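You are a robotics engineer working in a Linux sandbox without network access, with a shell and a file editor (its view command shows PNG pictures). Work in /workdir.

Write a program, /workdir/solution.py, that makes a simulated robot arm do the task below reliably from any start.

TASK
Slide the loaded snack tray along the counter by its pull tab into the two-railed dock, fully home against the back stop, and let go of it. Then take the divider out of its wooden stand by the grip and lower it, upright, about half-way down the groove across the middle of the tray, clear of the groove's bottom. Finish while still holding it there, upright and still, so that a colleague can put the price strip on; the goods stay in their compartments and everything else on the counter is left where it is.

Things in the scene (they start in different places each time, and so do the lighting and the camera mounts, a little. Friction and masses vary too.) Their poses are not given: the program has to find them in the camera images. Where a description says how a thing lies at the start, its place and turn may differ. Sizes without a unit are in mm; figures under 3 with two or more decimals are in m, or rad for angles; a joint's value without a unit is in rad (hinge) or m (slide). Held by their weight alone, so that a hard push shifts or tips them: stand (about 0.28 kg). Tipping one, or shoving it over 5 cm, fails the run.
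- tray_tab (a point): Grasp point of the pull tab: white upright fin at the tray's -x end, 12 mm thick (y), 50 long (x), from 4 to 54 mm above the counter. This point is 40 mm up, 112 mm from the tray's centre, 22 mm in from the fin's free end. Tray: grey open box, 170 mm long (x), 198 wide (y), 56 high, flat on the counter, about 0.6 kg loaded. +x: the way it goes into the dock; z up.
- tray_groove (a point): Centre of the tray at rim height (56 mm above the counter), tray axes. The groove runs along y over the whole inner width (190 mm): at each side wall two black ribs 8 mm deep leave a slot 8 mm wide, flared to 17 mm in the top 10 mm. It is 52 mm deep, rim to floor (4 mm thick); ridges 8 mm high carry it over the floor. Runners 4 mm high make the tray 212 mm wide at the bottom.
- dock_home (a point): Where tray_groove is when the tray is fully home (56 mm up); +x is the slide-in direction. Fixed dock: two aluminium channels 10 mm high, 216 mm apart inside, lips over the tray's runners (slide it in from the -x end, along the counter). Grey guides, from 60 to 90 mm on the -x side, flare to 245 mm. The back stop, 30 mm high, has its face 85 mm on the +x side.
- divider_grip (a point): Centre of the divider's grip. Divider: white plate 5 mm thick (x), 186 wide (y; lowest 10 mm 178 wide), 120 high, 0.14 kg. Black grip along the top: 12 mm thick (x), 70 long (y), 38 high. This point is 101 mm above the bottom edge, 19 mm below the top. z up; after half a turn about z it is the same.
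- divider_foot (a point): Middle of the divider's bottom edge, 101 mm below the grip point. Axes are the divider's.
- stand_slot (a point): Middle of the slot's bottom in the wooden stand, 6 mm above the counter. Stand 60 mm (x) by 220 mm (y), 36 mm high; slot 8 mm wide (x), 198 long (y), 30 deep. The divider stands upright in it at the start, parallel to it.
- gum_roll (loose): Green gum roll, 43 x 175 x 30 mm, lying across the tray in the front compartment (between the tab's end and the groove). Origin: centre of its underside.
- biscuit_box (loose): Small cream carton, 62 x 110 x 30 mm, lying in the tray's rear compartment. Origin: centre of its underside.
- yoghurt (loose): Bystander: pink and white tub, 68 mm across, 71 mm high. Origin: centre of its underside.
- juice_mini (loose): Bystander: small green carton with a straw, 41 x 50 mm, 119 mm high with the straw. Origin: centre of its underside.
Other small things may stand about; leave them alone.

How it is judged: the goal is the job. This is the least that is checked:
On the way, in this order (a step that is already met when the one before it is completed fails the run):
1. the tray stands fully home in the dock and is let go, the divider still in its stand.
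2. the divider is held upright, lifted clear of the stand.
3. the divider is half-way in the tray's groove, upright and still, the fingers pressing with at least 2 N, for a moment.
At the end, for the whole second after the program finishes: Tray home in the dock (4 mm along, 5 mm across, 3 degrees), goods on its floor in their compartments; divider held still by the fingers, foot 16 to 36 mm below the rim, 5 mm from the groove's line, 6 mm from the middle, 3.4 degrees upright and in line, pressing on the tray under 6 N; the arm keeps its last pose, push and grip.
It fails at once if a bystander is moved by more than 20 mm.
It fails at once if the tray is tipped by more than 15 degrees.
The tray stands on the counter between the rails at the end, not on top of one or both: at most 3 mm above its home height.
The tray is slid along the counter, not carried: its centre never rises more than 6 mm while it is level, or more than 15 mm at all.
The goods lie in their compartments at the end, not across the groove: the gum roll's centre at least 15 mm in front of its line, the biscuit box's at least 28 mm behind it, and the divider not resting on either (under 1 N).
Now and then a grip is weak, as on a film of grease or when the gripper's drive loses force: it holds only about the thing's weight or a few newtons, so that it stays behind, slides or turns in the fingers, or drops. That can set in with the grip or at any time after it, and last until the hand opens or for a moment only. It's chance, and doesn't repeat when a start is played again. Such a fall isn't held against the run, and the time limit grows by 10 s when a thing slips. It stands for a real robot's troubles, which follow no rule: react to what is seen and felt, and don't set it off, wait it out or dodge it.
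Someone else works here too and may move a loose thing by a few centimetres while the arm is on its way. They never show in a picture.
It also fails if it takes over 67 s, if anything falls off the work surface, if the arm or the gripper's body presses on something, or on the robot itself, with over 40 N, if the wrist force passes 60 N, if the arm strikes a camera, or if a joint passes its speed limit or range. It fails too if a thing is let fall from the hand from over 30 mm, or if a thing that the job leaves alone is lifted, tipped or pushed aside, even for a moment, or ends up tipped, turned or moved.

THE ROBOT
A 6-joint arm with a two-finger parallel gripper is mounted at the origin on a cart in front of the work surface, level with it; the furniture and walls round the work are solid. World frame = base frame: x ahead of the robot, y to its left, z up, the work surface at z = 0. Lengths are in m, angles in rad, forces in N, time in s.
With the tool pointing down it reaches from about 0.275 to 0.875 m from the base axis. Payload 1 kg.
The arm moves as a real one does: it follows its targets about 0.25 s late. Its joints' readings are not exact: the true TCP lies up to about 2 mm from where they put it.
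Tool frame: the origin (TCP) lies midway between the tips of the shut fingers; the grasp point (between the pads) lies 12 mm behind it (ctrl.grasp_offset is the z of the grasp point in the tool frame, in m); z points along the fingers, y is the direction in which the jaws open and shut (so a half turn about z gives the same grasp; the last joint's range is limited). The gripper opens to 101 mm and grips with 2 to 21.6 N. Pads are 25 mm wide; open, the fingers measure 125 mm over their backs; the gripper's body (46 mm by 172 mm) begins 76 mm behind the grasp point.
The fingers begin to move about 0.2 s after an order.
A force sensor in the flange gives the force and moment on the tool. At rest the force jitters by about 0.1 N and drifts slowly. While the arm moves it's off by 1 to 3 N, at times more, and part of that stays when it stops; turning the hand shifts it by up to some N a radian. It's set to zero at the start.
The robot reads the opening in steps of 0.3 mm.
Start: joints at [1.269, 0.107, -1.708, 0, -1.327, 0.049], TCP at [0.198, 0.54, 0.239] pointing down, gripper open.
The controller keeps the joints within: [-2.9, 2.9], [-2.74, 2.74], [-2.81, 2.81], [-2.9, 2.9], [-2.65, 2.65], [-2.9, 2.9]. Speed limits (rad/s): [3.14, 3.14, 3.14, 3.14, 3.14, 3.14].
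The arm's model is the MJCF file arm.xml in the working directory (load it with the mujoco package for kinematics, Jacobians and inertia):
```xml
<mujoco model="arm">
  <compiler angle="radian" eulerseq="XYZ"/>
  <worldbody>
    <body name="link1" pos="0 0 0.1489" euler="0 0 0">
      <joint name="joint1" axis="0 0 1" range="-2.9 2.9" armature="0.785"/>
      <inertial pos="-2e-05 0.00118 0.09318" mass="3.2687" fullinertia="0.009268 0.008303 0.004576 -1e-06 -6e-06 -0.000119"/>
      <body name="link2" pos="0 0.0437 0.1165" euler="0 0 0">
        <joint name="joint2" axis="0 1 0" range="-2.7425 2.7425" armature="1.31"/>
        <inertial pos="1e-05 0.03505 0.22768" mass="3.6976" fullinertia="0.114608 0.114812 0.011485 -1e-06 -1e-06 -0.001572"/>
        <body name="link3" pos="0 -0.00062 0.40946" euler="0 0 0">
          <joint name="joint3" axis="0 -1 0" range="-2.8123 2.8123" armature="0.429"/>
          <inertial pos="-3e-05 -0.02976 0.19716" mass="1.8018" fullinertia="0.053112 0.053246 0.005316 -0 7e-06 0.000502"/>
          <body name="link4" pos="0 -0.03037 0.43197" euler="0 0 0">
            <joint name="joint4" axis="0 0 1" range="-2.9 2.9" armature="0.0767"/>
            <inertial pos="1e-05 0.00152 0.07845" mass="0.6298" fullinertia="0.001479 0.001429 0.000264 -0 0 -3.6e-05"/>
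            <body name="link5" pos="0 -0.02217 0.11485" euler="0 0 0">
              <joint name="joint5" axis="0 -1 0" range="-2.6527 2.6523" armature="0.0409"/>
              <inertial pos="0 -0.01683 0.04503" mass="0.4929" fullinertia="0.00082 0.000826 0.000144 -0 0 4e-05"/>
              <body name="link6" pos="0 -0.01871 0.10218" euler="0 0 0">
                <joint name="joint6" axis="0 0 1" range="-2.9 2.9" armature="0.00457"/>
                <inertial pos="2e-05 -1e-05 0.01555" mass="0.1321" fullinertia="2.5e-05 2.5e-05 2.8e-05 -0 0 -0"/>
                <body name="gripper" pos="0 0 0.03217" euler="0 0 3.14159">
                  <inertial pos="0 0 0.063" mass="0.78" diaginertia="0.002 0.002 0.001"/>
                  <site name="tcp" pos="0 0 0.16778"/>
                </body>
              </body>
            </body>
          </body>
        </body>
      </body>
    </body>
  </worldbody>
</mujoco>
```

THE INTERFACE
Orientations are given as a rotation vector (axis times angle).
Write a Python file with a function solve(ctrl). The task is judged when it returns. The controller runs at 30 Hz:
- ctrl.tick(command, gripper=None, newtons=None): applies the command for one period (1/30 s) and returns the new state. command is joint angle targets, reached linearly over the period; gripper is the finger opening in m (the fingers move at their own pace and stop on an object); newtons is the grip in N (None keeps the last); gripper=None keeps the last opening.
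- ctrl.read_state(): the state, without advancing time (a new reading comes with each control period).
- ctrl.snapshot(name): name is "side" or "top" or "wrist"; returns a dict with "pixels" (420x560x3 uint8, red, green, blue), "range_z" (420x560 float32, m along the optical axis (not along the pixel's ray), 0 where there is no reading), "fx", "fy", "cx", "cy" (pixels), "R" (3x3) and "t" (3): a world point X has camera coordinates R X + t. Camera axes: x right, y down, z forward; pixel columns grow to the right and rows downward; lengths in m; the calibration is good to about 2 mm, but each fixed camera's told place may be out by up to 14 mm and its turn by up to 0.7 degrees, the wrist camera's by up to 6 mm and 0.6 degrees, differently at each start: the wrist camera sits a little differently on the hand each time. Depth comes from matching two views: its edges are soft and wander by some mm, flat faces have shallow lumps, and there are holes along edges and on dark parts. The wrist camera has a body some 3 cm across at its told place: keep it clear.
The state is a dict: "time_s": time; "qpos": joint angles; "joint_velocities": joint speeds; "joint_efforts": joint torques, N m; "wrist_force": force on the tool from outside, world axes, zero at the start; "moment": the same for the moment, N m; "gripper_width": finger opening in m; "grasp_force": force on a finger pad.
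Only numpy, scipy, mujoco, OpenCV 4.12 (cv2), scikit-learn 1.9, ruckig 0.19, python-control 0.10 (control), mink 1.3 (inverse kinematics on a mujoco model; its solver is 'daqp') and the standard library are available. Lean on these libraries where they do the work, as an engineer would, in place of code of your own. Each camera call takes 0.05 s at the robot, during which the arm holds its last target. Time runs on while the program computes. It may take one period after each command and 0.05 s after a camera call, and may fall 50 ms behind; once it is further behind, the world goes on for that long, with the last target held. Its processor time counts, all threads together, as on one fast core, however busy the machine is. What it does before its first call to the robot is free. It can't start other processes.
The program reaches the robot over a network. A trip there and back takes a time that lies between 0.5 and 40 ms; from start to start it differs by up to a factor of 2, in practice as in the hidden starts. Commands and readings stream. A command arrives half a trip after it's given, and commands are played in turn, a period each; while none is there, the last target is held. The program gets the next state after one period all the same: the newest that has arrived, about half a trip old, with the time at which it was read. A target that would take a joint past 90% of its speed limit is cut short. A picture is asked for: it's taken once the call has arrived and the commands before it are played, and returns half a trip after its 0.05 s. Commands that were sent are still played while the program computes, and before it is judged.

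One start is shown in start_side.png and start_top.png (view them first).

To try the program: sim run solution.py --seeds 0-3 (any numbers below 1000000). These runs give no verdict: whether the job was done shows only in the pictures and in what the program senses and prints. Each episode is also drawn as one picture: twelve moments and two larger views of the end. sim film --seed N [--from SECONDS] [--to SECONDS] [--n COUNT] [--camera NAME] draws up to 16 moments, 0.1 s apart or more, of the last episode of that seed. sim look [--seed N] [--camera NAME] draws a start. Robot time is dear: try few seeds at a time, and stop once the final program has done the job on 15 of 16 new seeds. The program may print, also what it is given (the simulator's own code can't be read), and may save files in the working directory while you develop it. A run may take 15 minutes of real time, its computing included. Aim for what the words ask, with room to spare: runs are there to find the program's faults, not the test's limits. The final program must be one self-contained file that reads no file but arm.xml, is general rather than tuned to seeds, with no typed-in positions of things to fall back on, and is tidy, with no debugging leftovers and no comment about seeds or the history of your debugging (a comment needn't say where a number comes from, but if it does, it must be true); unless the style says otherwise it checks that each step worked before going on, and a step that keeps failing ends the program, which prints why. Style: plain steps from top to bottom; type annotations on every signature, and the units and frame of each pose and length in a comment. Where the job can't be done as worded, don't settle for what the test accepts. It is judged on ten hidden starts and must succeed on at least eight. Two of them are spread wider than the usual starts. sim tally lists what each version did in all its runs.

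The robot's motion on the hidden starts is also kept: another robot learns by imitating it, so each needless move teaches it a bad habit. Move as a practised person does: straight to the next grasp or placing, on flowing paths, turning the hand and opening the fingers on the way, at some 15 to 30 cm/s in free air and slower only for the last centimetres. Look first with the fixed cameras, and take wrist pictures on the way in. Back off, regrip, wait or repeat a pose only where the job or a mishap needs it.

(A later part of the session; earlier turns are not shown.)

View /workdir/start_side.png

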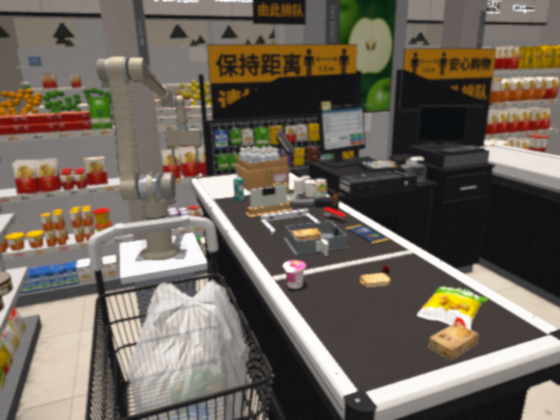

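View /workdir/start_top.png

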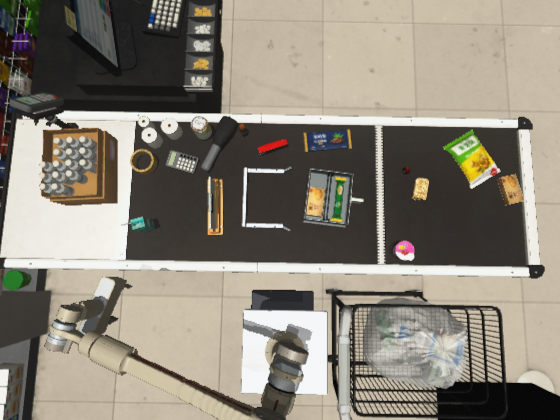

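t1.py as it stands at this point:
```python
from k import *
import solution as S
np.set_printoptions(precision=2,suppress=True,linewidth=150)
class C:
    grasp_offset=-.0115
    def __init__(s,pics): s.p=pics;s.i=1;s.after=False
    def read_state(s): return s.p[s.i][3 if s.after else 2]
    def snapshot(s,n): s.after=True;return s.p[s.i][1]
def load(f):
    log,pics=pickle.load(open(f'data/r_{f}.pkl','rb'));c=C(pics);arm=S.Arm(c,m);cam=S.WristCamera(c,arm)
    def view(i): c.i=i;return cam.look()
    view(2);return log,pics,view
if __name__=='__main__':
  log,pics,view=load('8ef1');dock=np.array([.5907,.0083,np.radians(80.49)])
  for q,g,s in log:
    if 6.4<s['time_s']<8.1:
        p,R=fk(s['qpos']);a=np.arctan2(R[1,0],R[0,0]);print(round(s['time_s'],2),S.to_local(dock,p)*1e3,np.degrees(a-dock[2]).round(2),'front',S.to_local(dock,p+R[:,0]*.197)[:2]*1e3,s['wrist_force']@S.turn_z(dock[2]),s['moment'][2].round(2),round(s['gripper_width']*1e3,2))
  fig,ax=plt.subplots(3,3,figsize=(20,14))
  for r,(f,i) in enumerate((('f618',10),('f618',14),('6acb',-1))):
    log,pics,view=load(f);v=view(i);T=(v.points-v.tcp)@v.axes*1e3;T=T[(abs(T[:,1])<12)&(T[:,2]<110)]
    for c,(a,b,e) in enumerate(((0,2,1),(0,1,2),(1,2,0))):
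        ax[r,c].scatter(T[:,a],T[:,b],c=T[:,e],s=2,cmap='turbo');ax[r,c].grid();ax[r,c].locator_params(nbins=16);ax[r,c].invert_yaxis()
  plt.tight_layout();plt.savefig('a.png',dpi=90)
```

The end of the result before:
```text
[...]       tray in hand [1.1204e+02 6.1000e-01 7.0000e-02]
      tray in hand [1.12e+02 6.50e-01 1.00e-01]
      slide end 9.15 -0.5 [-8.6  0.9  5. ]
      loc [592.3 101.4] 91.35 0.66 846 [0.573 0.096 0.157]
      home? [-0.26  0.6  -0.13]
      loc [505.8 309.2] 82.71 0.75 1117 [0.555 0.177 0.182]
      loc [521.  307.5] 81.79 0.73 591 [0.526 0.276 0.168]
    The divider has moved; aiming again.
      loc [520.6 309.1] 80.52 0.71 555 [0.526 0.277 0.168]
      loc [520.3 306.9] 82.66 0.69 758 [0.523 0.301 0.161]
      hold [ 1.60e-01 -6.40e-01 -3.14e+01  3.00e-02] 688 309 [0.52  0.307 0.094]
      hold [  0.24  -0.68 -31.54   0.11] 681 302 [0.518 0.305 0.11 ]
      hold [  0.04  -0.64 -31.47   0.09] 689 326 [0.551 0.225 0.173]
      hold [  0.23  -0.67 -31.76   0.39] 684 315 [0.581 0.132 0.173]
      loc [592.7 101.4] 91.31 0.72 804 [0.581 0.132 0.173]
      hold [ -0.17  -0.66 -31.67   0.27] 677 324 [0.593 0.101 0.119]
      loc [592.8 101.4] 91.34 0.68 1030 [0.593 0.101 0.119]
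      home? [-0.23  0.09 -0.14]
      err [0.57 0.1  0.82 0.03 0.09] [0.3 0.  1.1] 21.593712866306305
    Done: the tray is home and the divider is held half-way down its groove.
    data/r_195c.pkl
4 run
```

```bash
cd /workdir; cat > t4.py <<'E'
from t1 import *
fig,ax=plt.subplots(4,3,figsize=(20,18))
for r,(f,i,d) in enumerate((('8ef1',8,(.4865,.3233,87.1)),('8ef1',9,(.4865,.3233,87.1)),('195c',8,(.5203,.305,84)),('195c',9,(.5203,.305,84)))):
    log,pics,view=load(f);v=view(i);d=np.array([d[0],d[1],np.radians(d[2])]);Q=S.to_local(d,v.points[S.in_band(v,S.DIVIDER)])*1e3;Q=Q[(abs(Q[:,0])<40)&(abs(Q[:,1])<130)]
    print(S.to_local(d,v.eye),S.search(v,S.DIVIDER,S.in_band(v,S.DIVIDER)*1.,d,(.07,.07),d[2]+np.radians(np.arange(-20,21,4))),d)
    ax[r,0].imshow(pics[i][1]['pixels']);ax[r,1].scatter(Q[:,1],Q[:,0],c=Q[:,2],s=3);ax[r,2].scatter(Q[:,0],Q[:,2],c=Q[:,1],s=3)
plt.tight_layout();plt.savefig('a.png',dpi=80)
E
python t4.py
```

View /workdir/a.png

```text
[-0.07 -0.1   0.33] (array([0.49, 0.32, 1.52]), 0.7710745930671692) [0.49 0.32 1.52]
[ 0.   -0.09  0.31] (array([0.51, 0.32, 1.45]), 0.6832221746444702) [0.49 0.32 1.52]
[-0.06 -0.09  0.33] (array([0.53, 0.3 , 1.47]), 0.7460482120513916) [0.52 0.3  1.47]
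[ 0.01 -0.07  0.31] (array([0.54, 0.3 , 1.4 ]), 0.7398948669433594) [0.52 0.3  1.47]
```

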